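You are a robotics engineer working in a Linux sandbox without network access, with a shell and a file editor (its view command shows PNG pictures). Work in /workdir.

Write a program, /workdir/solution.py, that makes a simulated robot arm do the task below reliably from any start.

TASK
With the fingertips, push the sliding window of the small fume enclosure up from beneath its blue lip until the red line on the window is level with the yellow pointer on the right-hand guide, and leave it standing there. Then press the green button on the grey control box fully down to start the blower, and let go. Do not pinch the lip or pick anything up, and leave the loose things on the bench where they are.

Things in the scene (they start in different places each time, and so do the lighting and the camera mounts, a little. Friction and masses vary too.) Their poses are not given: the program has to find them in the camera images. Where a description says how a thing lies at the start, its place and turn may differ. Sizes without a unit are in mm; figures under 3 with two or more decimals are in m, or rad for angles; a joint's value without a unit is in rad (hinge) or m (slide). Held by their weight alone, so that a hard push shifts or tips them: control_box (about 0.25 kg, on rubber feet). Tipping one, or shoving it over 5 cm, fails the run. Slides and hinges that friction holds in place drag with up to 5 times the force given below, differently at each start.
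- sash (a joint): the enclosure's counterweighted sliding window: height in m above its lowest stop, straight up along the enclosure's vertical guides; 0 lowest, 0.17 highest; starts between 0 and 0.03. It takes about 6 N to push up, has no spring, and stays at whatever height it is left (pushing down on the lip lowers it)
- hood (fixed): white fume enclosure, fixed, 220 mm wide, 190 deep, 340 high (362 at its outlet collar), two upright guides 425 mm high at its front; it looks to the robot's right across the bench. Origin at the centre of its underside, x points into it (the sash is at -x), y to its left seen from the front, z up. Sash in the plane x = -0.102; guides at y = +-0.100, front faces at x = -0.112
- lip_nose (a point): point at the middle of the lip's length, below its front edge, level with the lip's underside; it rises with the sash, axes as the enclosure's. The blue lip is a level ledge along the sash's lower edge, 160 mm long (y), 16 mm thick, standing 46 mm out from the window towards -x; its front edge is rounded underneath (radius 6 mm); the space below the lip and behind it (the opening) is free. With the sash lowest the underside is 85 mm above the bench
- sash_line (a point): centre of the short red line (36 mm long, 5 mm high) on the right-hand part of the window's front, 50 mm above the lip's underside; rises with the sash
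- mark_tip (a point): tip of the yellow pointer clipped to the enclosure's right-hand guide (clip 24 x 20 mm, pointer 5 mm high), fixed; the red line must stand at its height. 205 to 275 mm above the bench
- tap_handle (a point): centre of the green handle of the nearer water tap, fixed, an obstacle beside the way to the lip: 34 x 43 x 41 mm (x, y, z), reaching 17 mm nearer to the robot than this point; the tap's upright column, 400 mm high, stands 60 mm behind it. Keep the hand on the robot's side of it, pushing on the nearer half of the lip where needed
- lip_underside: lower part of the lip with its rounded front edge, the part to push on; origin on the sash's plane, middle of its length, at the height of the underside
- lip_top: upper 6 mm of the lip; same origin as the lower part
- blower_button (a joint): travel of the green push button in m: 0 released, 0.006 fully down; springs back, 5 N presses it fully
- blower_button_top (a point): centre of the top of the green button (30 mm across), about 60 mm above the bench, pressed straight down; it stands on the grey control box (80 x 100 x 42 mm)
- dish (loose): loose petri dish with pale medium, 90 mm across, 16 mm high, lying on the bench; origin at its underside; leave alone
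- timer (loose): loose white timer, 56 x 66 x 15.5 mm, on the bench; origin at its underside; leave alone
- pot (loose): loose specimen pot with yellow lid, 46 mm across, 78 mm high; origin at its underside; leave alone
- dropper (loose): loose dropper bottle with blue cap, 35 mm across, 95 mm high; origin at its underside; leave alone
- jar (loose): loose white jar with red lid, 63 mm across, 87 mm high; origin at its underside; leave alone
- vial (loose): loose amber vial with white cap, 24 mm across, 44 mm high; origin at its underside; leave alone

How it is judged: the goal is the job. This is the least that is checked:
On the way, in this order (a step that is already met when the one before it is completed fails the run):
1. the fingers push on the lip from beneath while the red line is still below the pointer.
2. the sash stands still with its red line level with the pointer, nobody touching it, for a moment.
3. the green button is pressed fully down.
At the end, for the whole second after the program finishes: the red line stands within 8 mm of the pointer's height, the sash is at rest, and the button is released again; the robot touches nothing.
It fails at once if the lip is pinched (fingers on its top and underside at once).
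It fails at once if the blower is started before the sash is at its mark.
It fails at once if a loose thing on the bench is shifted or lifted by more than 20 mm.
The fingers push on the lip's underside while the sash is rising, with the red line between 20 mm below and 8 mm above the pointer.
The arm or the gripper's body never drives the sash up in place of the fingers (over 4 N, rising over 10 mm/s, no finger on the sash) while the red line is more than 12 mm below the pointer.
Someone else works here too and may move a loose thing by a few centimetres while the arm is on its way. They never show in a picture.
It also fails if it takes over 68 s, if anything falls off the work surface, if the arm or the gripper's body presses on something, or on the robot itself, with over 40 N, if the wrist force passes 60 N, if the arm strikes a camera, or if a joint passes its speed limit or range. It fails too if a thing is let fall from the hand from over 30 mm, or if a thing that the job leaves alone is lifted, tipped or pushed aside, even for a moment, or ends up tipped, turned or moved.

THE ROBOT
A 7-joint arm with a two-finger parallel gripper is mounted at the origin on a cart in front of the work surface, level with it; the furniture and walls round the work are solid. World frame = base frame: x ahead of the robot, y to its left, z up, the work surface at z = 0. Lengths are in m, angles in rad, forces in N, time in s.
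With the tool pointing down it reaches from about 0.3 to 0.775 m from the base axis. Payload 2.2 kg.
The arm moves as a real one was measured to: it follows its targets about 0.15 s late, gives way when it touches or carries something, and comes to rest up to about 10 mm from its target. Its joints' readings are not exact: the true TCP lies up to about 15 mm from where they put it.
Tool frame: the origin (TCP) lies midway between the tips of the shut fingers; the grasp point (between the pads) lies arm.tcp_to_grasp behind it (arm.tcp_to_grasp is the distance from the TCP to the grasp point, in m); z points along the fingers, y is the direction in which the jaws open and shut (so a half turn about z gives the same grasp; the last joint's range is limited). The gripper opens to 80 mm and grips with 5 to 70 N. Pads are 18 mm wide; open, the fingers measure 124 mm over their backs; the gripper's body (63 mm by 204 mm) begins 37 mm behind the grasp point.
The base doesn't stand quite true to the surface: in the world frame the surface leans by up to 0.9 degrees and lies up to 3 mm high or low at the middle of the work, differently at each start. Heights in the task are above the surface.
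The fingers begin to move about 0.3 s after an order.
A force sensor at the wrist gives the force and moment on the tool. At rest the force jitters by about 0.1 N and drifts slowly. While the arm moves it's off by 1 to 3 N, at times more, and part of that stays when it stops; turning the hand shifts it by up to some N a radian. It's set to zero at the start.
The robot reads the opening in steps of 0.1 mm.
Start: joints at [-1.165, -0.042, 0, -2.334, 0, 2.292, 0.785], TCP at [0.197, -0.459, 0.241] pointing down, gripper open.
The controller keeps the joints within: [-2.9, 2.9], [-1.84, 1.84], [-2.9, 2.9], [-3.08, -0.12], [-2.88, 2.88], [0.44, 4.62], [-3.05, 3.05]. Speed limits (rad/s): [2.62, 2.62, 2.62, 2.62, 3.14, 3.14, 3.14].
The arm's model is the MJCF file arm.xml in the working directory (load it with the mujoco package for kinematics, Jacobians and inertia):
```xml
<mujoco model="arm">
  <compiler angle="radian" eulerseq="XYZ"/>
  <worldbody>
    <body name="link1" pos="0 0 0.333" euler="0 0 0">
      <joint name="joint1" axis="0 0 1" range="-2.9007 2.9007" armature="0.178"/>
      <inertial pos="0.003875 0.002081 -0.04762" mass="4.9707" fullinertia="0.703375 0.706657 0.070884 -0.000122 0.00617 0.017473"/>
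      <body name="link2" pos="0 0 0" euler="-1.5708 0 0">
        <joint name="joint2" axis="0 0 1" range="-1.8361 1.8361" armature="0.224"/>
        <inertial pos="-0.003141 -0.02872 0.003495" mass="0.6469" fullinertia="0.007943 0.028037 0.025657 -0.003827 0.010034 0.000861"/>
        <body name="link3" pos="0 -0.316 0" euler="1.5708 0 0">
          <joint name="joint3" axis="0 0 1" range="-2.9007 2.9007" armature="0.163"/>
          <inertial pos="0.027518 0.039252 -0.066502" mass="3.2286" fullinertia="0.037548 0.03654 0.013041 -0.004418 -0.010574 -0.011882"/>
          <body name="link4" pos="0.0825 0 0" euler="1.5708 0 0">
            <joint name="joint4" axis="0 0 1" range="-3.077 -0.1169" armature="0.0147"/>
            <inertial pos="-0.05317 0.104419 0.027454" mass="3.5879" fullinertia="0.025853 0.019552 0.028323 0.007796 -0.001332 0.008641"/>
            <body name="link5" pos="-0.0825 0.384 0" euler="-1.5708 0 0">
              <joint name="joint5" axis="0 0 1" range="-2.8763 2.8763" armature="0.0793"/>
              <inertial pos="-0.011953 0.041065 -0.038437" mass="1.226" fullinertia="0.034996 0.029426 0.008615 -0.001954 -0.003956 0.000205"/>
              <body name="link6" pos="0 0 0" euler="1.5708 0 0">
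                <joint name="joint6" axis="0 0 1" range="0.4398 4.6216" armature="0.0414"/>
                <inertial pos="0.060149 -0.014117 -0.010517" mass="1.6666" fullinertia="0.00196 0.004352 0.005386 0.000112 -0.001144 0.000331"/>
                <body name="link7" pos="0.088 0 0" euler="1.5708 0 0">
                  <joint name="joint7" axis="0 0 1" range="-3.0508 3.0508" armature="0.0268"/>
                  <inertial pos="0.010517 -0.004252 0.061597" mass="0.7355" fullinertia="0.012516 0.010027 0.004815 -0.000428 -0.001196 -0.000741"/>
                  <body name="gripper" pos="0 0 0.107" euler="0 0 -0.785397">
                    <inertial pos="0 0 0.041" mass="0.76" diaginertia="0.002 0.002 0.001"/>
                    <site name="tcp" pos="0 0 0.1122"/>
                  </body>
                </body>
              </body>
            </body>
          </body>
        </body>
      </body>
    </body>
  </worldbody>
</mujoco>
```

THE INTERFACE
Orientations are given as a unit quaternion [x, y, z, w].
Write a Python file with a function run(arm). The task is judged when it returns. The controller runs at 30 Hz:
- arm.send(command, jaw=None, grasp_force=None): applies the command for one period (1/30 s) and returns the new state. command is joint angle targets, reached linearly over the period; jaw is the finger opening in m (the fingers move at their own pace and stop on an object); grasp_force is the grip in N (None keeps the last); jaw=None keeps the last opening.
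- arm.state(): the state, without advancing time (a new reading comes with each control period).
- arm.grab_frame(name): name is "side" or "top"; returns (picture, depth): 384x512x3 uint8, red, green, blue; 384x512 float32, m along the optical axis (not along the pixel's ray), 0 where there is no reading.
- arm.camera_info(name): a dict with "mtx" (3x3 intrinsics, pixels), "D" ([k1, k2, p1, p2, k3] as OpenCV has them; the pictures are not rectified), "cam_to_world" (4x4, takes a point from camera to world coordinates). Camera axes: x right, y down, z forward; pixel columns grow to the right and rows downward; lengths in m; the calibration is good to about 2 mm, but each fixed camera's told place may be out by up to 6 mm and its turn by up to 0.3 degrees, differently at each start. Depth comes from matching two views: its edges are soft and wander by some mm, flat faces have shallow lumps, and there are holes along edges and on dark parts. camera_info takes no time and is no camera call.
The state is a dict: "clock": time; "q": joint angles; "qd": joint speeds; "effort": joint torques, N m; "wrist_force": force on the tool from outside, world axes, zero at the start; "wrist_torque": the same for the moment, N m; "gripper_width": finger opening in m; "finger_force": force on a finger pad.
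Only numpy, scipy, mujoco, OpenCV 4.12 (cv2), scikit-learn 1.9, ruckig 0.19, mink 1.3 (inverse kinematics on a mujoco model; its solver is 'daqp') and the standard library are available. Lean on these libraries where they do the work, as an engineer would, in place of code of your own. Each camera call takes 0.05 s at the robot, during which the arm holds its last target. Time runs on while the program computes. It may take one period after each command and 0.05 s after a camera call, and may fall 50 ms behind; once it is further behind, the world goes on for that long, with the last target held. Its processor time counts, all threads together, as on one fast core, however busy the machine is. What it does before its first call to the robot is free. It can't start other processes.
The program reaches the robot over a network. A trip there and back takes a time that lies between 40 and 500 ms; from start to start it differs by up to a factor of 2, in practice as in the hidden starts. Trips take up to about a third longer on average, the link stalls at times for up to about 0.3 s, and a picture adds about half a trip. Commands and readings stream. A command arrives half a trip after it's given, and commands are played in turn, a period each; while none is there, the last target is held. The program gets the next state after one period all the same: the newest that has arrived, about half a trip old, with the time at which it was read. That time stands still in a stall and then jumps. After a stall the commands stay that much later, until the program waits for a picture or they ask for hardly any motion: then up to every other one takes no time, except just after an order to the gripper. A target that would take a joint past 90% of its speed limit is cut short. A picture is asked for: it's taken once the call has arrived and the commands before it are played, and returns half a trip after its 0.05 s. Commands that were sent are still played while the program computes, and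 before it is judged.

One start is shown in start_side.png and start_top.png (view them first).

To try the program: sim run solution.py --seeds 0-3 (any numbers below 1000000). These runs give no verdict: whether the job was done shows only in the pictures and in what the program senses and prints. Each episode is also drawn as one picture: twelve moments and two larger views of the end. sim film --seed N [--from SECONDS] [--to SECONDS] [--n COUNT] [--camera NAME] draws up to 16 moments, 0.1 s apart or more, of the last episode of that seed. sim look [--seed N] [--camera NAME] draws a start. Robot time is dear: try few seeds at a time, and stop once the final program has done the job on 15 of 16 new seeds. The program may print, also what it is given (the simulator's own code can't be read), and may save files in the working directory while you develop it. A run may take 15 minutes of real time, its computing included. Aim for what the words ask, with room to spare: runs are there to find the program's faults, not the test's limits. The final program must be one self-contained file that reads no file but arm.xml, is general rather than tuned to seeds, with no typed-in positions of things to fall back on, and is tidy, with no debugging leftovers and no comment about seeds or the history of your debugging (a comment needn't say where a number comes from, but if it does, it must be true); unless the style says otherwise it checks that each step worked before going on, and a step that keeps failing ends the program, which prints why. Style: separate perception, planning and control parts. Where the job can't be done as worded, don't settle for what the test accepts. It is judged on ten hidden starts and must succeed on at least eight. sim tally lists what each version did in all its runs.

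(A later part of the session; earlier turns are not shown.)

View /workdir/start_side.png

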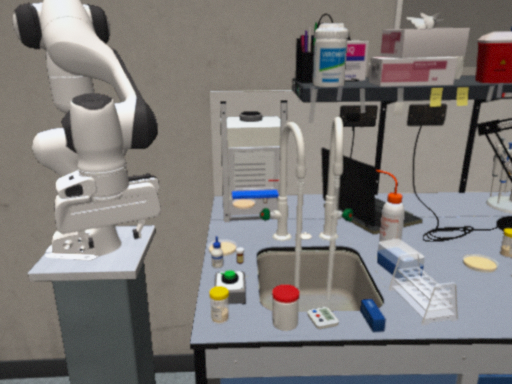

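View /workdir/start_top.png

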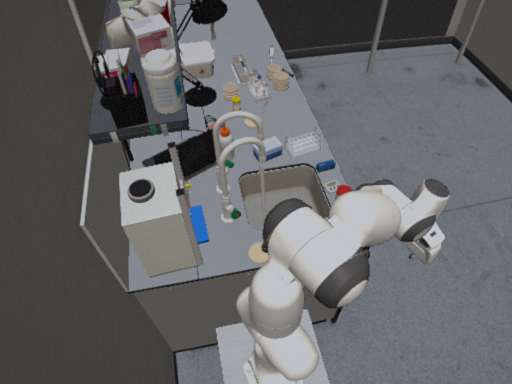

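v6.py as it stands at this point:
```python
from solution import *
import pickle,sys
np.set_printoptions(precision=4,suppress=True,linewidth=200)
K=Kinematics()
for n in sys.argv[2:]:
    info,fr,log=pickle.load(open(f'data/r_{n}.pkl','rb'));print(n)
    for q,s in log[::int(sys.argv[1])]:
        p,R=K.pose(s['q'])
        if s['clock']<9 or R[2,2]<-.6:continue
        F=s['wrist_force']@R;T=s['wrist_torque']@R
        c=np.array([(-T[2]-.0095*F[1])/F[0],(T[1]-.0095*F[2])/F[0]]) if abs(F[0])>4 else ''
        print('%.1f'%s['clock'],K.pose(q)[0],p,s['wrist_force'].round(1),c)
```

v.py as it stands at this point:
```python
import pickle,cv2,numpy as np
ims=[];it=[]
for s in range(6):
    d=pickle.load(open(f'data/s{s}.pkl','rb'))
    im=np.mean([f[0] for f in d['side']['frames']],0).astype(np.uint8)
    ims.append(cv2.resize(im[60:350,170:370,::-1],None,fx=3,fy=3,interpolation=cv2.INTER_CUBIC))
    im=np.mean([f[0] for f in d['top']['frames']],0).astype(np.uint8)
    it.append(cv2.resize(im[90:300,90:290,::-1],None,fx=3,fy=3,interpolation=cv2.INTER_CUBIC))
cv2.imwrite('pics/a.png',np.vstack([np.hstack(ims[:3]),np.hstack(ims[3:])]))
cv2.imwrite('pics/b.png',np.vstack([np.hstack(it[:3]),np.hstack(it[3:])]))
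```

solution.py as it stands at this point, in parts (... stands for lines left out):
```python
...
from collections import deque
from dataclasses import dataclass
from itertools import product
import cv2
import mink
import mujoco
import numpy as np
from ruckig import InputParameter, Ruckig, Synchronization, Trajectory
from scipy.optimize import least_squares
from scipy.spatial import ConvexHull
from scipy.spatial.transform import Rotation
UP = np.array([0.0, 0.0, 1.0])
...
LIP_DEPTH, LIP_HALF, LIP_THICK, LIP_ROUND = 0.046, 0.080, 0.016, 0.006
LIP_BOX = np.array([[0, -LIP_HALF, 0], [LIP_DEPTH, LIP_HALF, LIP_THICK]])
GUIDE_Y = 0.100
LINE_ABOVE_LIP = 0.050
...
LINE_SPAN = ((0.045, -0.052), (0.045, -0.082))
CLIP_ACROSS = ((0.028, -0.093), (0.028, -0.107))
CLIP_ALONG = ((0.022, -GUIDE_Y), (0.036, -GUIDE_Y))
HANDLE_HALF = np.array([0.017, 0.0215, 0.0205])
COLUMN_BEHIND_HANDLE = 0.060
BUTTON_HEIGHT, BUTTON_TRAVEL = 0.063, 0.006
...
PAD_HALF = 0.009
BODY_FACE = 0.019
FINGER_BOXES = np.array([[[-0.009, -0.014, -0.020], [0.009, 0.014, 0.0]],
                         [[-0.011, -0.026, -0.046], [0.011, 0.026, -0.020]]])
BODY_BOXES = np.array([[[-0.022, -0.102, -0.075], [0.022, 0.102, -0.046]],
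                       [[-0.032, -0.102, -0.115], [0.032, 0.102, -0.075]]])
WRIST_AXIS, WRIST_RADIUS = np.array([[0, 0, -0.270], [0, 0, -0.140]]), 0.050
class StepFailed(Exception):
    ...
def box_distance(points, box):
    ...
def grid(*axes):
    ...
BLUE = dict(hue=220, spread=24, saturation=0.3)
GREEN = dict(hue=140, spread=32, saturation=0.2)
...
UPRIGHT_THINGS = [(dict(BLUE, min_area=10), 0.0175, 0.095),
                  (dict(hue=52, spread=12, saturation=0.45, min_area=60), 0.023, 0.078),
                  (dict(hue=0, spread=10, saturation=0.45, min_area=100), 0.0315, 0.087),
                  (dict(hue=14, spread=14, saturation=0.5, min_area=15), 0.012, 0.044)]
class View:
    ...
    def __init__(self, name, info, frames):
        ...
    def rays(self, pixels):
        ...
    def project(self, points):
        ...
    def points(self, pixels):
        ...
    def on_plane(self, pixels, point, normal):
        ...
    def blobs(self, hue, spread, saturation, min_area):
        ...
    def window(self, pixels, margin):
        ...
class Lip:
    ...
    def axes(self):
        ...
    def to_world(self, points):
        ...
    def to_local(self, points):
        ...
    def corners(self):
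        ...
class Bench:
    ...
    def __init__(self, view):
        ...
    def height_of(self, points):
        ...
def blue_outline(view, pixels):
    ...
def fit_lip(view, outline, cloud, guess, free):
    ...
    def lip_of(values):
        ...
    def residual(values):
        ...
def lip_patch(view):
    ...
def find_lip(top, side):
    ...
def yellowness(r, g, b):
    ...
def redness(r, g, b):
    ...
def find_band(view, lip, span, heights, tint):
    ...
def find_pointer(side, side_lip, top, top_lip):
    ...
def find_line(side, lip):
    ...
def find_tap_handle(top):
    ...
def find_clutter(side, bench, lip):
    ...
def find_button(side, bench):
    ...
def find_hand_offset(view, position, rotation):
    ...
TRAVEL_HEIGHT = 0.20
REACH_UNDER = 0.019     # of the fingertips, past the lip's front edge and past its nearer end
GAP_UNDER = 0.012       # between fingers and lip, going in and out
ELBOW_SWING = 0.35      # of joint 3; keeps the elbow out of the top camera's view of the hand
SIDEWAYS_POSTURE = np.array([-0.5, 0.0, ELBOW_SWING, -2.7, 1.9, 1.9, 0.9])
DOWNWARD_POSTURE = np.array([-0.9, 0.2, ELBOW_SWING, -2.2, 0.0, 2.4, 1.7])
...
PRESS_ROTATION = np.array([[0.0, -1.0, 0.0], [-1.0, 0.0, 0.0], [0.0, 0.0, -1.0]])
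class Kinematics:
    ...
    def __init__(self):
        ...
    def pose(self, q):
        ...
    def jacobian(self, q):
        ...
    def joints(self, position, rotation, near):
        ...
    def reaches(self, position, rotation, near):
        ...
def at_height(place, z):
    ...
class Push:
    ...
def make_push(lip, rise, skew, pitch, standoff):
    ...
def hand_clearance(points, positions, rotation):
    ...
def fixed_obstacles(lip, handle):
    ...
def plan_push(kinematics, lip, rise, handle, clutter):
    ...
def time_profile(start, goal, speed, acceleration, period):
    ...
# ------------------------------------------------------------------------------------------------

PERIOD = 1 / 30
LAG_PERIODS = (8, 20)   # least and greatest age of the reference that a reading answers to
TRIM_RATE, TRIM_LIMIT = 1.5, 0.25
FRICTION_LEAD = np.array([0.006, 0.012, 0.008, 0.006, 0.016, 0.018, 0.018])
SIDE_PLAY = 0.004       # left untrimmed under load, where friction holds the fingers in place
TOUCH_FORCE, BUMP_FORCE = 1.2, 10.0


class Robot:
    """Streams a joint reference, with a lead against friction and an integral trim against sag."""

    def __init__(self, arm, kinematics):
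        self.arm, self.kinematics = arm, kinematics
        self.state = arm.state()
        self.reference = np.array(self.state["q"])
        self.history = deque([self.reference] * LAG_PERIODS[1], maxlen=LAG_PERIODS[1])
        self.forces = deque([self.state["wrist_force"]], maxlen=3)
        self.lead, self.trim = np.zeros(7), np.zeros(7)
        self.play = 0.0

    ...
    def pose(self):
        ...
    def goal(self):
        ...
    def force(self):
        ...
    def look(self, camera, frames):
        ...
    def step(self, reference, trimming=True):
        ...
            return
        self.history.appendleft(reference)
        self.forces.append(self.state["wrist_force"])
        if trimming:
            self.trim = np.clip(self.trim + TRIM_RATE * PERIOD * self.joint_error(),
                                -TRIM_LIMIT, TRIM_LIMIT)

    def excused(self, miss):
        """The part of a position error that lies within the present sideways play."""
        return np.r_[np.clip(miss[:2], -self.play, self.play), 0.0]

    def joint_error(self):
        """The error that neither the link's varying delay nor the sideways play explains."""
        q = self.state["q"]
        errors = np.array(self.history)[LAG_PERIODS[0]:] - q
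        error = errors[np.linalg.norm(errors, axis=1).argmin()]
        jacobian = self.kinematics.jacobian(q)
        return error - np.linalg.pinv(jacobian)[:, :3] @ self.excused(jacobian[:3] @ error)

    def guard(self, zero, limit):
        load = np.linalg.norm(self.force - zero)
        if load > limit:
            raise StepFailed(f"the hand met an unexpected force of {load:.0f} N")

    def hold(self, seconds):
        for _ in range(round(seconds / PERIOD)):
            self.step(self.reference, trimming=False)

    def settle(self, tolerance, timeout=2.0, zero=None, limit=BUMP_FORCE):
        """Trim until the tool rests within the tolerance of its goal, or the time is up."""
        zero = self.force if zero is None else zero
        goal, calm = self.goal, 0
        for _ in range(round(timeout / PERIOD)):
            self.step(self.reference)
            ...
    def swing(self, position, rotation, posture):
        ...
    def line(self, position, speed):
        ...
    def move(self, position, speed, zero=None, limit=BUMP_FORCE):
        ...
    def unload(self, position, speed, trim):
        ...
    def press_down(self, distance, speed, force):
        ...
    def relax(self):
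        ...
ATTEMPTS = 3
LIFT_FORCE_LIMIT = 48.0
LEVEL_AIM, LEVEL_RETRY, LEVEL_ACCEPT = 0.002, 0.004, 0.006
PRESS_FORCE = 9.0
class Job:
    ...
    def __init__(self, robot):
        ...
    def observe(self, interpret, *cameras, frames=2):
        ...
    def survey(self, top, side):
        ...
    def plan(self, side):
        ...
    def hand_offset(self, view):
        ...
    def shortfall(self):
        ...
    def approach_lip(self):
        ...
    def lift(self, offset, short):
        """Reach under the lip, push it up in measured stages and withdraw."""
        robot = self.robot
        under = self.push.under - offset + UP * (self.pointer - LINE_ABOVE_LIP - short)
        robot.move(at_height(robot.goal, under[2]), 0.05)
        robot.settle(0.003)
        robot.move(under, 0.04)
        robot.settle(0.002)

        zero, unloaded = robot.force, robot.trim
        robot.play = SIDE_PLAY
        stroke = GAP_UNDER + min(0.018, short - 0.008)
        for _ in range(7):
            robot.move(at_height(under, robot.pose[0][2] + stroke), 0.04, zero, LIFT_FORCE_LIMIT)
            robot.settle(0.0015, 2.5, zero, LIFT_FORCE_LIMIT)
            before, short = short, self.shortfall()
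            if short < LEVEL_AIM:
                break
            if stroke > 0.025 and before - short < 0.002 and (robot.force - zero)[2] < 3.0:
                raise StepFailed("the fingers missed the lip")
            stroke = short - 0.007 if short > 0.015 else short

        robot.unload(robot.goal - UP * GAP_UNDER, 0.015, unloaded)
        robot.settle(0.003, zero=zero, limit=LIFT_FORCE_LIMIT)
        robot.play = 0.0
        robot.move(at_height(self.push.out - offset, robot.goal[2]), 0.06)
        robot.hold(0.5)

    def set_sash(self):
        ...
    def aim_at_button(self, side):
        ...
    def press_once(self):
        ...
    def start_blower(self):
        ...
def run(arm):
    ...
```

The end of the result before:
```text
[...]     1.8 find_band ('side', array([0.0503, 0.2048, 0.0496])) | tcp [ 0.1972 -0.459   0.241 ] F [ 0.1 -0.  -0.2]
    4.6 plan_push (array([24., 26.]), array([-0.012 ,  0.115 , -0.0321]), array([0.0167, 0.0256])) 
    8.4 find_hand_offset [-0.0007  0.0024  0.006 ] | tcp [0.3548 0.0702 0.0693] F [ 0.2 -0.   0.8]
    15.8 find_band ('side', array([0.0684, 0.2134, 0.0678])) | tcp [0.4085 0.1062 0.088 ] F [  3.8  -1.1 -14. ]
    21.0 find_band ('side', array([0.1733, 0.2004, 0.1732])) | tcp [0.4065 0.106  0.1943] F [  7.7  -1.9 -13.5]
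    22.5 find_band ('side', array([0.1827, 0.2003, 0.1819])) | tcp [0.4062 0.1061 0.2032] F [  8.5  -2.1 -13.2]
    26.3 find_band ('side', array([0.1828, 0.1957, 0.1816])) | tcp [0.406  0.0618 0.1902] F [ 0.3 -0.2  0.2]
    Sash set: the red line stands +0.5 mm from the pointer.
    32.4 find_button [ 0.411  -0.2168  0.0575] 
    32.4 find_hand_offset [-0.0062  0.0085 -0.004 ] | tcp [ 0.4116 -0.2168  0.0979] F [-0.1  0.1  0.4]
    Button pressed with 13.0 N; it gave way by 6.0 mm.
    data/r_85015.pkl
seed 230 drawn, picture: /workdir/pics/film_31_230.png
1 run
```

```bash
cd /workdir; python v6.py 6 45058 | sed -n 8,75p; python - <<'E'
from solution import *
import pickle
rows=[]
for n in (45058,25259,82299,85015):
    info,fr,log=pickle.load(open(f'data/r_{n}.pkl','rb'));G={}
    for c,f,s,k in fr:G.setdefault((k,c),[]).append(f[0])
    S=[np.mean(g,0) for (k,c),g in G.items() if c=='side'];T=[np.mean(g,0) for (k,c),g in G.items() if c=='top']
    rows.append(np.hstack([cv2.resize(x[...,::-1].astype(np.uint8),None,fx=3.3,fy=3.3,interpolation=2) for x in (T[1][170:310,170:300],S[2][130:270,180:310],S[-3][120:260,180:310],S[-2][120:260,180:310])]))
cv2.imwrite('pics/a.png',np.vstack(rows))
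E
```

View /workdir/pics/a.png

```text
10.4 [0.3748 0.0794 0.0691] [0.3668 0.0788 0.0739] [-0.2 -0.5 -0.1] 
10.6 [0.3831 0.0842 0.0689] [0.3681 0.0786 0.0742] [-0.7 -0.4 -0.2] 
10.8 [0.3909 0.0891 0.0685] [0.375  0.0813 0.0748] [-0.7 -0.2  1.2] 
11.0 [0.3985 0.094  0.0681] [0.3829 0.0867 0.0742] [-0.7 -0.8 -0.4] 
11.2 [0.4064 0.0989 0.0679] [0.3908 0.0917 0.0735] [-0.7 -1.2  0.7] 
11.4 [0.4144 0.1037 0.0679] [0.3986 0.0964 0.0732] [-0.8  0.5  0.7] 
11.6 [0.4222 0.1084 0.068 ] [0.4065 0.1012 0.0731] [ 0.1 -0.6  1.1] 
11.8 [0.4248 0.11   0.0681] [0.4143 0.106  0.0731] [-0.6  0.5  0.6] 
12.0 [0.4251 0.11   0.0682] [0.4199 0.1096 0.0726] [-0.3  0.4  0.7] 
12.2 [0.4255 0.1101 0.0686] [0.4203 0.1099 0.0719] [-0.4 -0.2 -0. ] 
12.4 [0.426  0.1102 0.0691] [0.4206 0.1098 0.072 ] [-0.3 -0.4 -0. ] 
12.6 [0.4265 0.1105 0.0696] [0.4212 0.1097 0.0722] [-0.2  0.   0.3] 
12.8 [0.4266 0.1106 0.0697] [0.4217 0.1096 0.0724] [-0.3 -0.1  0.2] 
13.0 [0.4267 0.1104 0.0721] [0.4221 0.1096 0.0725] [-0.2  0.   0.3] 
13.2 [0.4251 0.1109 0.0842] [0.4222 0.1095 0.0726] [-0.1 -0.   0.6] 
13.4 [0.4242 0.1131 0.0936] [0.4244 0.1091 0.0743] [ 0.2  0.3 -0.3] 
13.6 [0.4229 0.1153 0.1022] [0.428  0.1102 0.0813] [-0.9  0.3 -1.6] 
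13.8 [0.422  0.1166 0.1076] [0.4277 0.11   0.0837] [  2.5  -1.5 -10.5] [0.0113 0.3211]
14.0 [0.4216 0.1166 0.1073] [0.4275 0.1101 0.0875] [  2.7  -2.3 -10.7] [0.0123 0.3086]
14.2 [0.4213 0.1166 0.1078] [0.4274 0.1101 0.0908] [  3.3  -1.8 -10.1] [0.0111 0.3261]
14.4 [0.4209 0.1167 0.1101] [0.4274 0.1101 0.0909] [  4.1  -2.1 -10.1] [0.0111 0.3294]
14.6 [0.4204 0.1167 0.1135] [0.4273 0.1101 0.091 ] [  4.2  -2.6 -10.5] [0.0095 0.3154]
14.8 [0.4199 0.1168 0.1166] [0.4273 0.1102 0.0932] [  3.6  -2.7 -10.7] [0.0097 0.3053]
15.0 [0.4195 0.1168 0.1188] [0.4274 0.1102 0.097 ] [  4.1  -1.6 -10.3] [0.0104 0.3312]
15.2 [0.4191 0.1168 0.1199] [0.4274 0.1103 0.1002] [  4.8  -1.5 -10.4] [0.0125 0.3331]
15.4 [0.4188 0.1168 0.1203] [0.4274 0.1103 0.1021] [  5.2  -2.  -10.3] [0.0102 0.3267]
15.6 [0.4187 0.1168 0.1203] [0.4274 0.1104 0.103 ] [  6.   -1.6 -10.2] [0.0101 0.3385]
16.3 [0.4183 0.117  0.1225] [0.4274 0.1104 0.1032] [  6.2  -1.6 -10.2] [0.0102 0.3407]
16.5 [0.4176 0.1171 0.1297] [0.4274 0.1104 0.1034] [  5.7  -2.4 -10.3] [0.0104 0.3288]
16.7 [0.4168 0.1172 0.1369] [0.4274 0.1105 0.1076] [  4.6  -1.8 -10.3] [0.0097 0.3317]
16.9 [0.4161 0.1173 0.1441] [0.4274 0.1106 0.116 ] [  5.3  -1.2 -10.5] [0.0098 0.3295]
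17.1 [0.4155 0.1173 0.1511] [0.4273 0.1106 0.124 ] [  6.6  -1.6 -10.4] [0.01  0.341]
17.3 [0.415  0.1174 0.1582] [0.4264 0.1104 0.131 ] [  6.2  -1.2 -10.1] [0.0093 0.3481]
17.5 [0.4146 0.1174 0.1648] [0.4258 0.1104 0.1381] [ 6.7 -1.4 -9.8] [0.0124 0.371 ]
17.7 [0.4146 0.1174 0.1656] [0.4253 0.1104 0.1453] [  6.1  -1.7 -10.4] [0.0084 0.3331]
17.9 [0.4146 0.1174 0.1655] [0.4229 0.1118 0.1507] [-0.9 -0.3 -1.1] 
18.1 [0.4147 0.1174 0.1652] [0.4212 0.1136 0.1544] [ 5.8 -0.3 -8.8] [-0.0148  0.3763]
18.3 [0.4147 0.1174 0.1647] [0.4212 0.1136 0.1544] [ 5.8 -0.3 -8.5] [-0.0153  0.389 ]
18.5 [0.4147 0.1174 0.1641] [0.4212 0.1136 0.1544] [ 6.1 -0.3 -8.4] [-0.0151  0.3924]
18.7 [0.4147 0.1173 0.1636] [0.4211 0.1136 0.1544] [ 6.3 -0.4 -8.1] [-0.0156  0.4039]
18.9 [0.4148 0.1173 0.1631] [0.421  0.1137 0.1543] [ 5.2 -1.2 -6.6] [-0.0156  0.4413]
19.1 [0.4148 0.1173 0.1625] [0.421  0.1137 0.1543] [ 5.7 -1.1 -6.4] [-0.0197  0.4511]
19.2 [0.4148 0.1173 0.162 ] [0.421  0.1137 0.1543] [ 5.7 -1.1 -6.2] [-0.0212  0.4605]
19.5 [0.4148 0.1172 0.1616] [0.4208 0.1137 0.1542] [ 4.7 -1.7 -4.6] 
19.7 [0.4147 0.1172 0.1611] [0.4205 0.1137 0.1541] [ 3.9 -1.8 -3.5] 
19.9 [0.4147 0.1171 0.1608] [0.4199 0.1136 0.1541] [ 4.4 -1.5 -4.2] 
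20.5 [0.4147 0.1171 0.1609] [0.4199 0.1137 0.1541] [ 4.7 -1.9 -4.3] 
20.8 [0.4146 0.1171 0.166 ] [0.4199 0.1137 0.1541] [ 4.6 -1.9 -3.8] 
20.9 [0.4145 0.1171 0.1717] [0.4199 0.1136 0.1544] [ 6.3 -1.3 -8.7] [-0.018   0.3811]
21.1 [0.4145 0.117  0.1724] [0.42   0.1134 0.156 ] [ 5.7 -1.  -9.8] [-0.0174  0.3697]
21.4 [0.4144 0.117  0.1725] [0.4201 0.1133 0.1593] [  6.8  -1.  -10.3] [-0.0159  0.3473]
21.6 [0.4144 0.1171 0.1729] [0.4201 0.1133 0.1601] [ 7.  -0.6 -9.7] [-0.0181  0.3746]
21.8 [0.4144 0.1171 0.1743] [0.4202 0.1133 0.16  ] [ 6.7 -0.6 -9.1] [-0.016   0.3881]
21.9 [0.4143 0.1171 0.1758] [0.4202 0.1133 0.1603] [ 7.4 -0.7 -9.7] [-0.0168  0.3809]
22.1 [0.4143 0.1171 0.1772] [0.4202 0.1133 0.1612] [  6.8  -0.8 -10.3] [-0.018   0.3532]
22.4 [0.4142 0.1172 0.1782] [0.4202 0.1133 0.1626] [  7.1   0.1 -10.4] [-0.0188  0.3669]
22.6 [0.4142 0.1172 0.1789] [0.4202 0.1133 0.1637] [ 6.8 -0.2 -9.8] [-0.0181  0.3804]
22.8 [0.4142 0.1172 0.1792] [0.4203 0.1133 0.1643] [  6.8  -0.2 -10.1] [-0.0158  0.3678]
23.4 [0.4145 0.1172 0.1787] [0.4203 0.1133 0.1646] [  7.1  -0.  -10. ] [-0.0178  0.3758]
23.6 [0.4161 0.1172 0.1697] [0.4203 0.1133 0.1646] [  7.    0.1 -10.1] [-0.0171  0.3728]
23.8 [0.4202 0.1162 0.1648] [0.4201 0.1133 0.1644] [ 7.3 -0.7 -8.4] [-0.0147  0.4106]
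24.0 [0.4239 0.1148 0.1606] [0.4199 0.1134 0.1641] [ 4.6 -2.3 -3.9] 
24.2 [0.4262 0.1134 0.1556] [0.4195 0.1136 0.163 ] [-0.1 -0.2  0.9] 
24.4 [0.4272 0.1132 0.1538] [0.4194 0.1143 0.1599] [ 0.  -0.8  0.2] 
24.6 [0.4272 0.1131 0.1535] [0.4214 0.1141 0.1561] [0.1 0.2 0.7] 
24.8 [0.4272 0.1131 0.1532] [0.4223 0.114  0.1545] [-0.4 -0.4  0.5] 
25.0 [0.4271 0.1119 0.1531] [0.4223 0.114  0.1544] [-0.5 -0.7  0.4] 
25.2 [0.4236 0.1047 0.1537] [0.4223 0.114  0.1544] [-0.4 -0.6  0.3]
```

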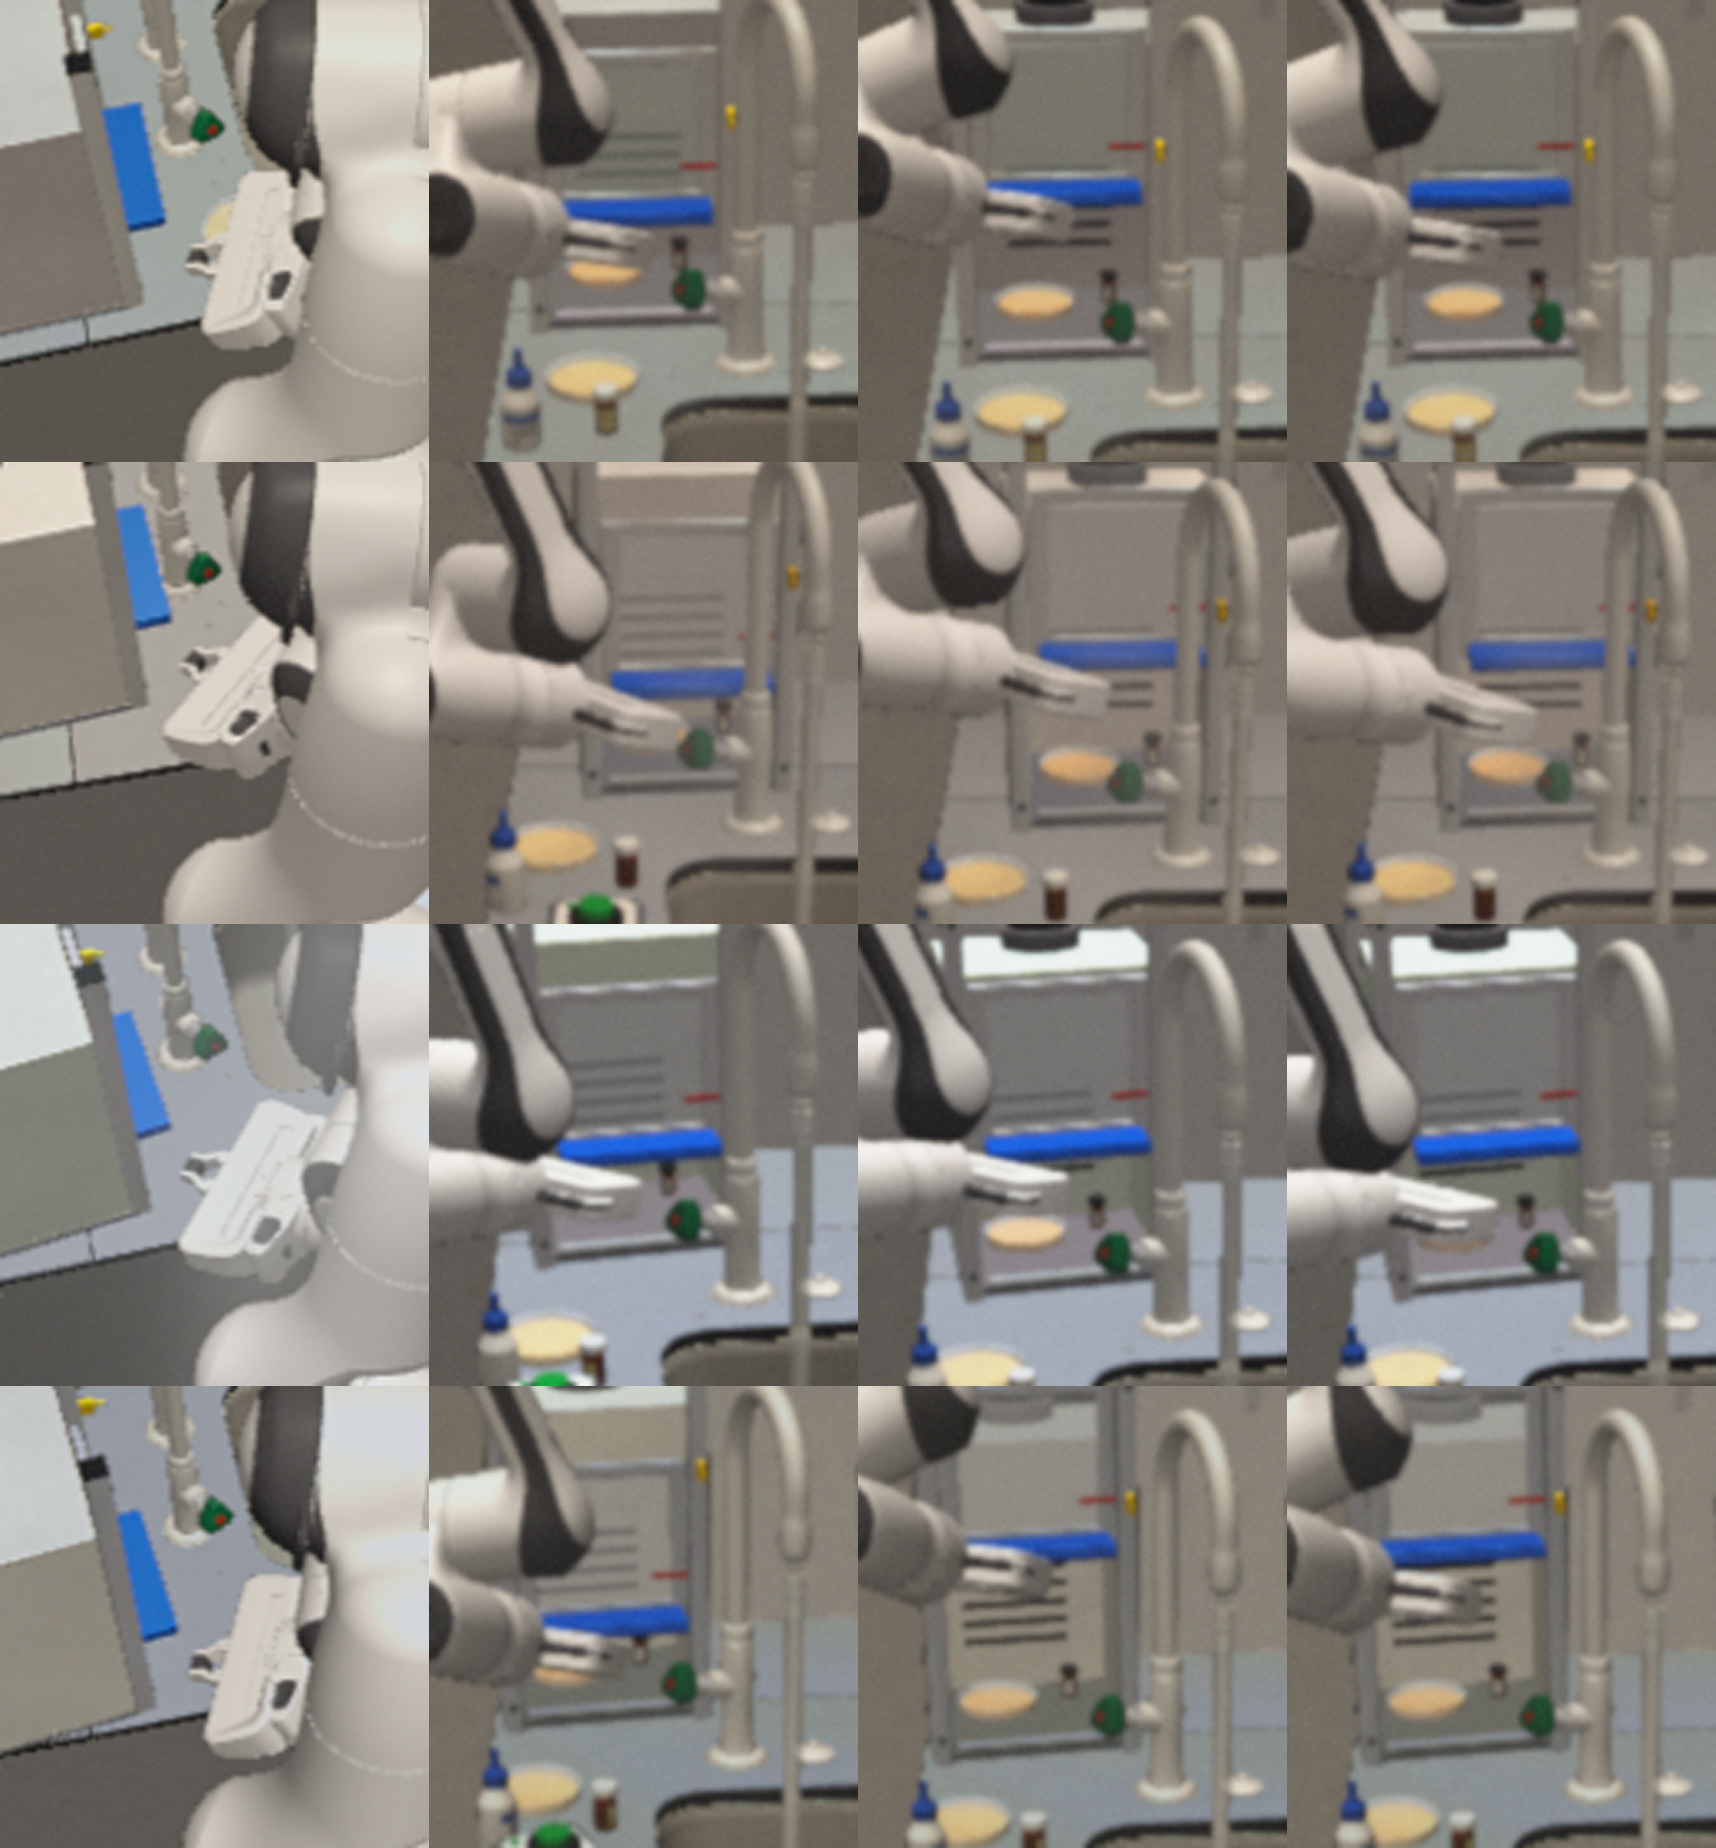

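```bash
cd /workdir; python - <<'E'
s=open('solution.py').read()
def rep(a,b):
    global s
    assert a in s,a
    s=s.replace(a,b)
a=s.index('    def excused');b=s.index('    def guard')
s=s[:a]+'''    def excused(self, miss):
        """The part of a position error that lies within the sideways play of a lift."""
        play = 0.0 if self.lift_zero is None else SIDE_PLAY
        return np.r_[np.clip(miss[:2], -play, play), 0.0]

    def give(self):
        """How far to yield to a sideways force that would drag the fingers off the lip's end."""
        if self.lift_zero is None or (self.lift_zero - self.force)[2] < LOADED_FORCE:
            return np.zeros(3)
        jaws = self.pose[1][:, 1]
        return SIDE_GIVE * jaws * ((self.force - self.lift_zero) @ jaws)

    def joint_error(self):
        """The error to trim away: what the link's varying delay cannot explain."""
        q = self.state["q"]
        errors = np.array(self.history)[LAG_PERIODS[0]:] - q
        error = errors[np.linalg.norm(errors, axis=1).argmin()]
        jacobian = self.kinematics.jacobian(q)
        shift = self.give() - self.excused(jacobian[:3] @ error)
        return error + np.linalg.pinv(jacobian)[:, :3] @ shift

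'''+s[b:]
rep("        self.play = 0.0\n","        self.lift_zero = None   # during a lift, the force reading from just before it\n")
rep("robot.play = SIDE_PLAY","robot.lift_zero = zero")
rep("robot.play = 0.0","robot.lift_zero = None")
rep("TOUCH_FORCE, BUMP_FORCE = 1.2, 10.0","SIDE_GIVE = 0.0008      # m per N\nTOUCH_FORCE, LOADED_FORCE, BUMP_FORCE = 1.2, 3.0, 10.0")
rep("""            if stroke > 0.025 and before - short < 0.002 and (robot.force - zero)[2] < 3.0:
""","""            unmoved = stroke > 0.025 and before - short < 0.002
            if unmoved and (zero - robot.force)[2] < LOADED_FORCE:
""")
open('solution.py','w').write(s)
E
python -c "
from solution import *
import pickle
st=pickle.load(open('data/s0.pkl','rb'))['state']
class A:
    def state(s):return st
r=Robot(A(),Kinematics());r.lift_zero=np.array([3,0,9.]);print(r.joint_error())" && cat solution.py rec.py > dbg.py && for s in 210 100; do sim run dbg.py --seeds $s | sed '/plan_push\|find_lip\|find_button\|0.1395/s/| tcp.*//'; done;  python v6.py 12 45058 | sed -n 10,36p
```

```text
[-2.16599471e-03 -1.27788649e-08 -2.34821807e-03 -4.12313409e-08
 -1.36987007e-04  7.06418203e-09 -4.42156825e-03]
seed 210: ran (43.63 s, 0.3 s of it while the program computed)
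  peaks (forces smoothed over 0.04 s; joint_speed as a share of its limit): {'wrist_N': 14.71, 'joint_speed': 0.38}
  printed:
    1.7 find_lip (array([0.481 , 0.0782, 0.1066]), array([0.4759, 0.0907, 0.1142]), 91) 
    1.7 find_band ('side', array([0.1278, 0.4476, 0.1395])) 
    1.7 find_band ('top', array([0.1272, 0.6795, 0.1395])) 
    1.7 find_button [ 0.4264 -0.3004  0.0715] 
    1.8 plan_push (array([24., 26.]), array([-0.012 ,  0.115 , -0.0317]), array([0.0192, 0.0186])) 
    2.2 find_band ('side', array([0.0499, 0.232 , 0.0496])) | tcp [ 0.1972 -0.459   0.241 ] F [ 0.   0.1 -0. ]
    5.1 plan_push (array([24., 26.]), array([-0.012 ,  0.115 , -0.0317]), array([0.0192, 0.0194])) 
    8.9 find_hand_offset [-0.0025 -0.0139  0.0012] | tcp [0.3666 0.0652 0.0795] F [ 0.1 -0.6  0.2]
    16.1 find_band ('side', array([0.0712, 0.2219, 0.0715])) | tcp [0.4274 0.1105 0.103 ] F [  2.2  -0.3 -10.2]
    20.7 find_band ('side', array([0.1202, 0.206 , 0.1204])) | tcp [0.4276 0.1107 0.1519] F [  2.5   0.5 -10.2]
    23.5 find_band ('side', array([0.1271, 0.2254, 0.1273])) | tcp [0.4272 0.1103 0.1593] F [ 3.4  2.2 -9.8]
    27.2 find_band ('side', array([0.1269, 0.2259, 0.127 ])) | tcp [0.4184 0.0664 0.1468] F [ 0.1 -0.1  0.1]
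    Sash set: the red line stands -1.0 mm from the pointer.
    34.1 find_button [ 0.4263 -0.3006  0.0715] 
    34.1 find_hand_offset [-0.0087  0.0059  0.0052] | tcp [ 0.426  -0.3005  0.1122] F [ 0.4 -0.2  0.1]
    Button pressed with 13.6 N; it gave way by 6.0 mm.
    data/r_45058.pkl
seed 210 drawn, picture: /workdir/pics/film_32_210.png
1 run
seed 100: ran (42.23 s, 0.33 s of it while the program computed)
  peaks (forces smoothed over 0.04 s; joint_speed as a share of its limit): {'wrist_N': 17.76, 'joint_speed': 0.38}
  printed:
    1.3 find_lip (array([0.467 , 0.1075, 0.0997]), array([0.4626, 0.1146, 0.1026]), 83) 
    1.3 find_band ('side', array([0.1569, 0.6325, 0.1395])) 
    1.3 find_band ('top', array([0.1609, 0.5638, 0.1395])) 
    1.3 find_button [ 0.4046 -0.2857  0.061 ] 
    1.4 plan_push (array([37., 14.]), array([-0.012 ,  0.115 , -0.0265]), array([0.0195, 0.0496])) 
    1.8 find_band ('side', array([0.049 , 0.2433, 0.0497])) | tcp [ 0.1972 -0.459   0.241 ] F [-0.2  0.2  0.1]
    5.0 plan_push (array([37., 14.]), array([-0.012 ,  0.115 , -0.0265]), array([0.0195, 0.0496])) 
    8.9 find_hand_offset [-0.0059 -0.0171 -0.0031] | tcp [0.3518 0.1093 0.0784] F [-0.2  0.4 -0.2]
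    16.6 find_band ('side', array([0.0678, 0.2376, 0.0679])) | tcp [0.42  0.15  0.104] F [  5.1   5.6 -14.2]
    22.1 find_band ('side', array([0.1454, 0.2911, 0.1458])) | tcp [0.4168 0.1489 0.1856] F [  4.8   6.9 -14.4]
    23.6 find_band ('side', array([0.1574, 0.2509, 0.158 ])) | tcp [0.417  0.1489 0.1975] F [  6.3   6.8 -13.8]
    27.4 find_band ('side', array([0.1573, 0.2477, 0.158 ])) | tcp [0.4067 0.1088 0.1843] F [-0.   0.7  0.1]
    Sash set: the red line stands +0.4 mm from the pointer.
    34.1 find_button [ 0.4047 -0.2857  0.061 ] 
    34.1 find_hand_offset [-0.0087  0.0028 -0.0047] | tcp [ 0.4048 -0.2859  0.1015] F [-0.3  0.2  0.5]
    Button pressed with 12.6 N; it gave way by 5.9 mm.
    data/r_4717.pkl
seed 100 drawn, picture: /workdir/pics/film_33_100.png
1 run
12.6 [0.4266 0.1106 0.07  ] [0.4214 0.1097 0.0724] [-0.1  0.   0.2] 
13.0 [0.4265 0.1097 0.0802] [0.4221 0.1096 0.0727] [-0.3 -0.1  0.2] 
13.4 [0.4235 0.1142 0.0982] [0.4261 0.1093 0.0774] [-0.6 -0.  -0.9] 
13.8 [0.4226 0.1163 0.1078] [0.4275 0.1103 0.0852] [  2.4  -1.8 -10.4] [0.0136 0.3234]
14.2 [0.4233 0.1157 0.109 ] [0.4273 0.1103 0.0912] [  2.4  -1.5 -10.1] [0.0114 0.3301]
14.6 [0.4238 0.1152 0.1154] [0.4273 0.1103 0.0918] [  1.7  -1.5 -10.4] [0.0121 0.3167]
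14.9 [0.4238 0.1149 0.1202] [0.4273 0.1104 0.0979] [  1.5  -0.8 -10.2] [0.0133 0.328 ]
15.4 [0.424  0.1145 0.1215] [0.4274 0.1105 0.1024] [  1.8  -0.5 -10.4] [0.0114 0.3255]
16.2 [0.4241 0.1145 0.1238] [0.4274 0.1105 0.103 ] [  2.1  -0.3 -10. ] [0.012  0.3411]
16.6 [0.4235 0.1144 0.1388] [0.4275 0.1106 0.1075] [ -0.   -0.3 -10.4] [0.0125 0.323 ]
17.0 [0.4225 0.1144 0.1535] [0.4276 0.1107 0.1237] [  1.7   0.2 -10.3] [0.0161 0.3382]
17.4 [0.422  0.1142 0.1672] [0.4277 0.1107 0.1391] [ 2.5  0.6 -9.9] [0.0149 0.359 ]
17.9 [0.4223 0.1137 0.167 ] [0.4277 0.1107 0.1511] [  3.5   0.8 -10.1] [0.0113 0.3466]
18.2 [0.423  0.113  0.1668] [0.4276 0.1106 0.1514] [  3.9   0.8 -10. ] [0.0106 0.3431]
18.6 [0.4237 0.1123 0.1675] [0.4276 0.1106 0.1514] [ 4.2  0.8 -9.8] [0.0108 0.3519]
19.1 [0.4246 0.1115 0.1682] [0.4275 0.1107 0.1514] [ 4.5  0.3 -9.9] [0.0093 0.3439]
19.4 [0.4257 0.1107 0.1689] [0.4275 0.1107 0.1515] [  4.1   0.4 -10.4] [0.0097 0.3368]
19.9 [0.4265 0.11   0.1695] [0.4275 0.1107 0.1517] [  3.1   0.4 -10.3] [0.0107 0.3353]
20.7 [0.4268 0.1097 0.1699] [0.4276 0.1107 0.1519] [  2.6   0.7 -10.2] [0.0127 0.3431]
21.1 [0.4266 0.1093 0.177 ] [0.4277 0.1106 0.1527] [  0.2   1.2 -10. ] [0.0131 0.3474]
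21.5 [0.4256 0.1094 0.1765] [0.4277 0.1107 0.1585] [ 0.8  2.5 -9.8] [0.0159 0.3626]
21.9 [0.4251 0.1093 0.1767] [0.4276 0.1107 0.1585] [ 1.9  2.  -9.3] [0.0142 0.3762]
22.3 [0.425  0.109  0.1773] [0.4275 0.1107 0.1585] [ 2.7  2.2 -9.9] [0.0142 0.3659]
22.7 [0.4252 0.1086 0.1779] [0.4275 0.1106 0.1588] [ 2.9  2.4 -9.9] [0.0152 0.3709]
23.6 [0.4249 0.1094 0.1748] [0.4272 0.1103 0.1593] [ 3.4  2.3 -9.9] [0.0157 0.3753]
24.0 [0.4275 0.1112 0.16  ] [0.4262 0.1103 0.1587] [ 0.7 -0.3 -0.2] 
24.4 [0.4274 0.1124 0.149 ] [0.4252 0.1107 0.1572] [ 0.2 -0.8  0.2]
```

```bash
cd /workdir; python - <<'E'
s=open('solution.py').read()
def rep(a,b):
    global s
    assert a in s,a
    s=s.replace(a,b)
rep('''        jaws = self.pose[1][:, 1]
        return SIDE_GIVE * jaws * ((self.force - self.lift_zero) @ jaws)
''','''        load, jaws = self.force - self.lift_zero, self.pose[1][:, 1]
        inwards = np.cross(jaws, UP)
        return SIDE_GIVE * (jaws * (load @ jaws) + inwards * max(load @ inwards, 0.0))
''')
rep("How far to yield to a sideways force that would drag the fingers off the lip's end.","How far to yield, sideways and inwards, lest the arm drag the fingers off the lip.")
open('solution.py','w').write(s)
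E
python -c "
from solution import *
import pickle
st=pickle.load(open('data/s0.pkl','rb'))['state']
class A:
    def state(s):return st
r=Robot(A(),Kinematics());r.lift_zero=np.array([3,0,9.]);r.joint_error()
p=make_push(Lip(np.zeros(3),1.57),.1,.5,.2,(0,0));print(np.cross(p.rotation[:,1],UP),p.rotation[:,2])" && sim run solution.py --seeds 300-305
```

```text
[ 0.48012423  0.8772005  -0.        ] [ 0.47055371  0.8597149  -0.19866933]
seed 300: ran (42.22 s, 0.11 s of it while the program computed)
  peaks (forces smoothed over 0.04 s; joint_speed as a share of its limit): {'wrist_N': 14.41, 'joint_speed': 0.38}
  printed:
    Sash set: the red line stands -0.8 mm from the pointer.
    Button pressed with 11.2 N; it gave way by 6.4 mm.
seed 301: ran (44.13 s, 0.11 s of it while the program computed)
  peaks (forces smoothed over 0.04 s; joint_speed as a share of its limit): {'wrist_N': 14.92, 'joint_speed': 0.38}
  printed:
    Sash set: the red line stands +2.4 mm from the pointer.
    Button pressed with 11.5 N; it gave way by 6.2 mm.
seed 302: ran (40.33 s, 0.09 s of it while the program computed)
  peaks (forces smoothed over 0.04 s; joint_speed as a share of its limit): {'wrist_N': 14.76, 'joint_speed': 0.38}
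  printed:
    The pointer is not clear from the side; taking its height from the top camera.
    Sash set: the red line stands +0.2 mm from the pointer.
    Button pressed with 14.1 N; it gave way by 6.0 mm.
seed 303: ran (43.56 s, 0.12 s of it while the program computed)
  peaks (forces smoothed over 0.04 s; joint_speed as a share of its limit): {'wrist_N': 14.56, 'joint_speed': 0.38}
  printed:
    Sash set: the red line stands -0.3 mm from the pointer.
    Button pressed with 12.3 N; it gave way by 6.0 mm.
seed 304: ran (46.66 s, 0.11 s of it while the program computed)
  peaks (forces smoothed over 0.04 s; joint_speed as a share of its limit): {'wrist_N': 15.19, 'joint_speed': 0.38}
  printed:
    Sash set: the red line stands +0.7 mm from the pointer.
    Button pressed with 13.1 N; it gave way by 5.7 mm.
seed 305: ran (45.23 s, 0.1 s of it while the program computed)
  peaks (forces smoothed over 0.04 s; joint_speed as a share of its limit): {'wrist_N': 14.03, 'joint_speed': 0.38}
  printed:
    The pointer is not clear from the side; taking its height from the top camera.
    Sash set: the red line stands +1.5 mm from the pointer.
    Button pressed with 12.8 N; it gave way by 5.9 mm.
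seed 300 drawn, picture: /workdir/pics/film_39_300.png
seed 301 drawn, picture: /workdir/pics/film_39_301.png
seed 302 drawn, picture: /workdir/pics/film_39_302.png
seed 303 drawn, picture: /workdir/pics/film_39_303.png
seed 304 drawn, picture: /workdir/pics/film_39_304.png
seed 305 drawn, picture: /workdir/pics/film_39_305.png
6 run
```

```bash
cd /workdir; sim run solution.py --seeds 306-315 | grep -v printed
```

```text
seed 306: ran (45.46 s, 0.1 s of it while the program computed)
  peaks (forces smoothed over 0.04 s; joint_speed as a share of its limit): {'wrist_N': 14.38, 'joint_speed': 0.38}
    Sash set: the red line stands -0.9 mm from the pointer.
    Button pressed with 12.6 N; it gave way by 5.8 mm.
seed 307: ran (43.8 s, 0.09 s of it while the program computed)
  peaks (forces smoothed over 0.04 s; joint_speed as a share of its limit): {'wrist_N': 14.47, 'joint_speed': 0.39}
    Sash set: the red line stands -0.1 mm from the pointer.
    Button pressed with 11.5 N; it gave way by 5.4 mm.
seed 308: ran (41.94 s, 0.11 s of it while the program computed)
  peaks (forces smoothed over 0.04 s; joint_speed as a share of its limit): {'wrist_N': 13.91, 'joint_speed': 0.38}
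    The pointer is not clear from the side; taking its height from the top camera.
    Sash set: the red line stands +0.8 mm from the pointer.
    Button pressed with 13.0 N; it gave way by 6.3 mm.
seed 309: ran (34.95 s, 0.09 s of it while the program computed)
  peaks (forces smoothed over 0.04 s; joint_speed as a share of its limit): {'wrist_N': 16.02, 'joint_speed': 0.38}
    Sash set: the red line stands +0.2 mm from the pointer.
    Stopped: the hand met an unexpected force of 10 N.
seed 310: ran (43.85 s, 0.09 s of it while the program computed)
  peaks (forces smoothed over 0.04 s; joint_speed as a share of its limit): {'wrist_N': 12.91, 'joint_speed': 0.38}
    Sash set: the red line stands +1.1 mm from the pointer.
    Button pressed with 11.9 N; it gave way by 5.9 mm.
seed 311: ran (46.96 s, 0.09 s of it while the program computed)
  peaks (forces smoothed over 0.04 s; joint_speed as a share of its limit): {'wrist_N': 15.3, 'joint_speed': 0.38}
    Sash set: the red line stands +0.6 mm from the pointer.
    Button pressed with 12.3 N; it gave way by 6.3 mm.
seed 312: ran (42.48 s, 0.11 s of it while the program computed)
  peaks (forces smoothed over 0.04 s; joint_speed as a share of its limit): {'wrist_N': 14.75, 'joint_speed': 0.38}
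    Sash set: the red line stands -1.8 mm from the pointer.
    Button pressed with 11.8 N; it gave way by 5.9 mm.
seed 313: ran (40.85 s, 0.09 s of it while the program computed)
  peaks (forces smoothed over 0.04 s; joint_speed as a share of its limit): {'wrist_N': 13.77, 'joint_speed': 0.38}
    The pointer is not clear from the side; taking its height from the top camera.
    Sash set: the red line stands -0.9 mm from the pointer.
    Button pressed with 12.4 N; it gave way by 6.0 mm.
seed 314: ran (38.71 s, 0.1 s of it while the program computed)
  peaks (forces smoothed over 0.04 s; joint_speed as a share of its limit): {'wrist_N': 13.21, 'joint_speed': 0.38}
    The pointer is not clear from the side; taking its height from the top camera.
    Sash set: the red line stands +0.5 mm from the pointer.
    Button pressed with 12.5 N; it gave way by 5.7 mm.
seed 315: ran (44.7 s, 0.1 s of it while the program computed)
  peaks (forces smoothed over 0.04 s; joint_speed as a share of its limit): {'wrist_N': 12.76, 'joint_speed': 0.38}
    Sash set: the red line stands +0.1 mm from the pointer.
    Button pressed with 11.7 N; it gave way by 6.0 mm.
seed 306 drawn, picture: /workdir/pics/film_49_306.png
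seed 307 drawn, picture: /workdir/pics/film_49_307.png
seed 308 drawn, picture: /workdir/pics/film_49_308.png
seed 309 drawn, picture: /workdir/pics/film_49_309.png
seed 310 drawn, picture: /workdir/pics/film_49_310.png
seed 311 drawn, picture: /workdir/pics/film_49_311.png
seed 312 drawn, picture: /workdir/pics/film_49_312.png
seed 313 drawn, picture: /workdir/pics/film_49_313.png
seed 314 drawn, picture: /workdir/pics/film_49_314.png
seed 315 drawn, picture: /workdir/pics/film_49_315.png
10 run
```

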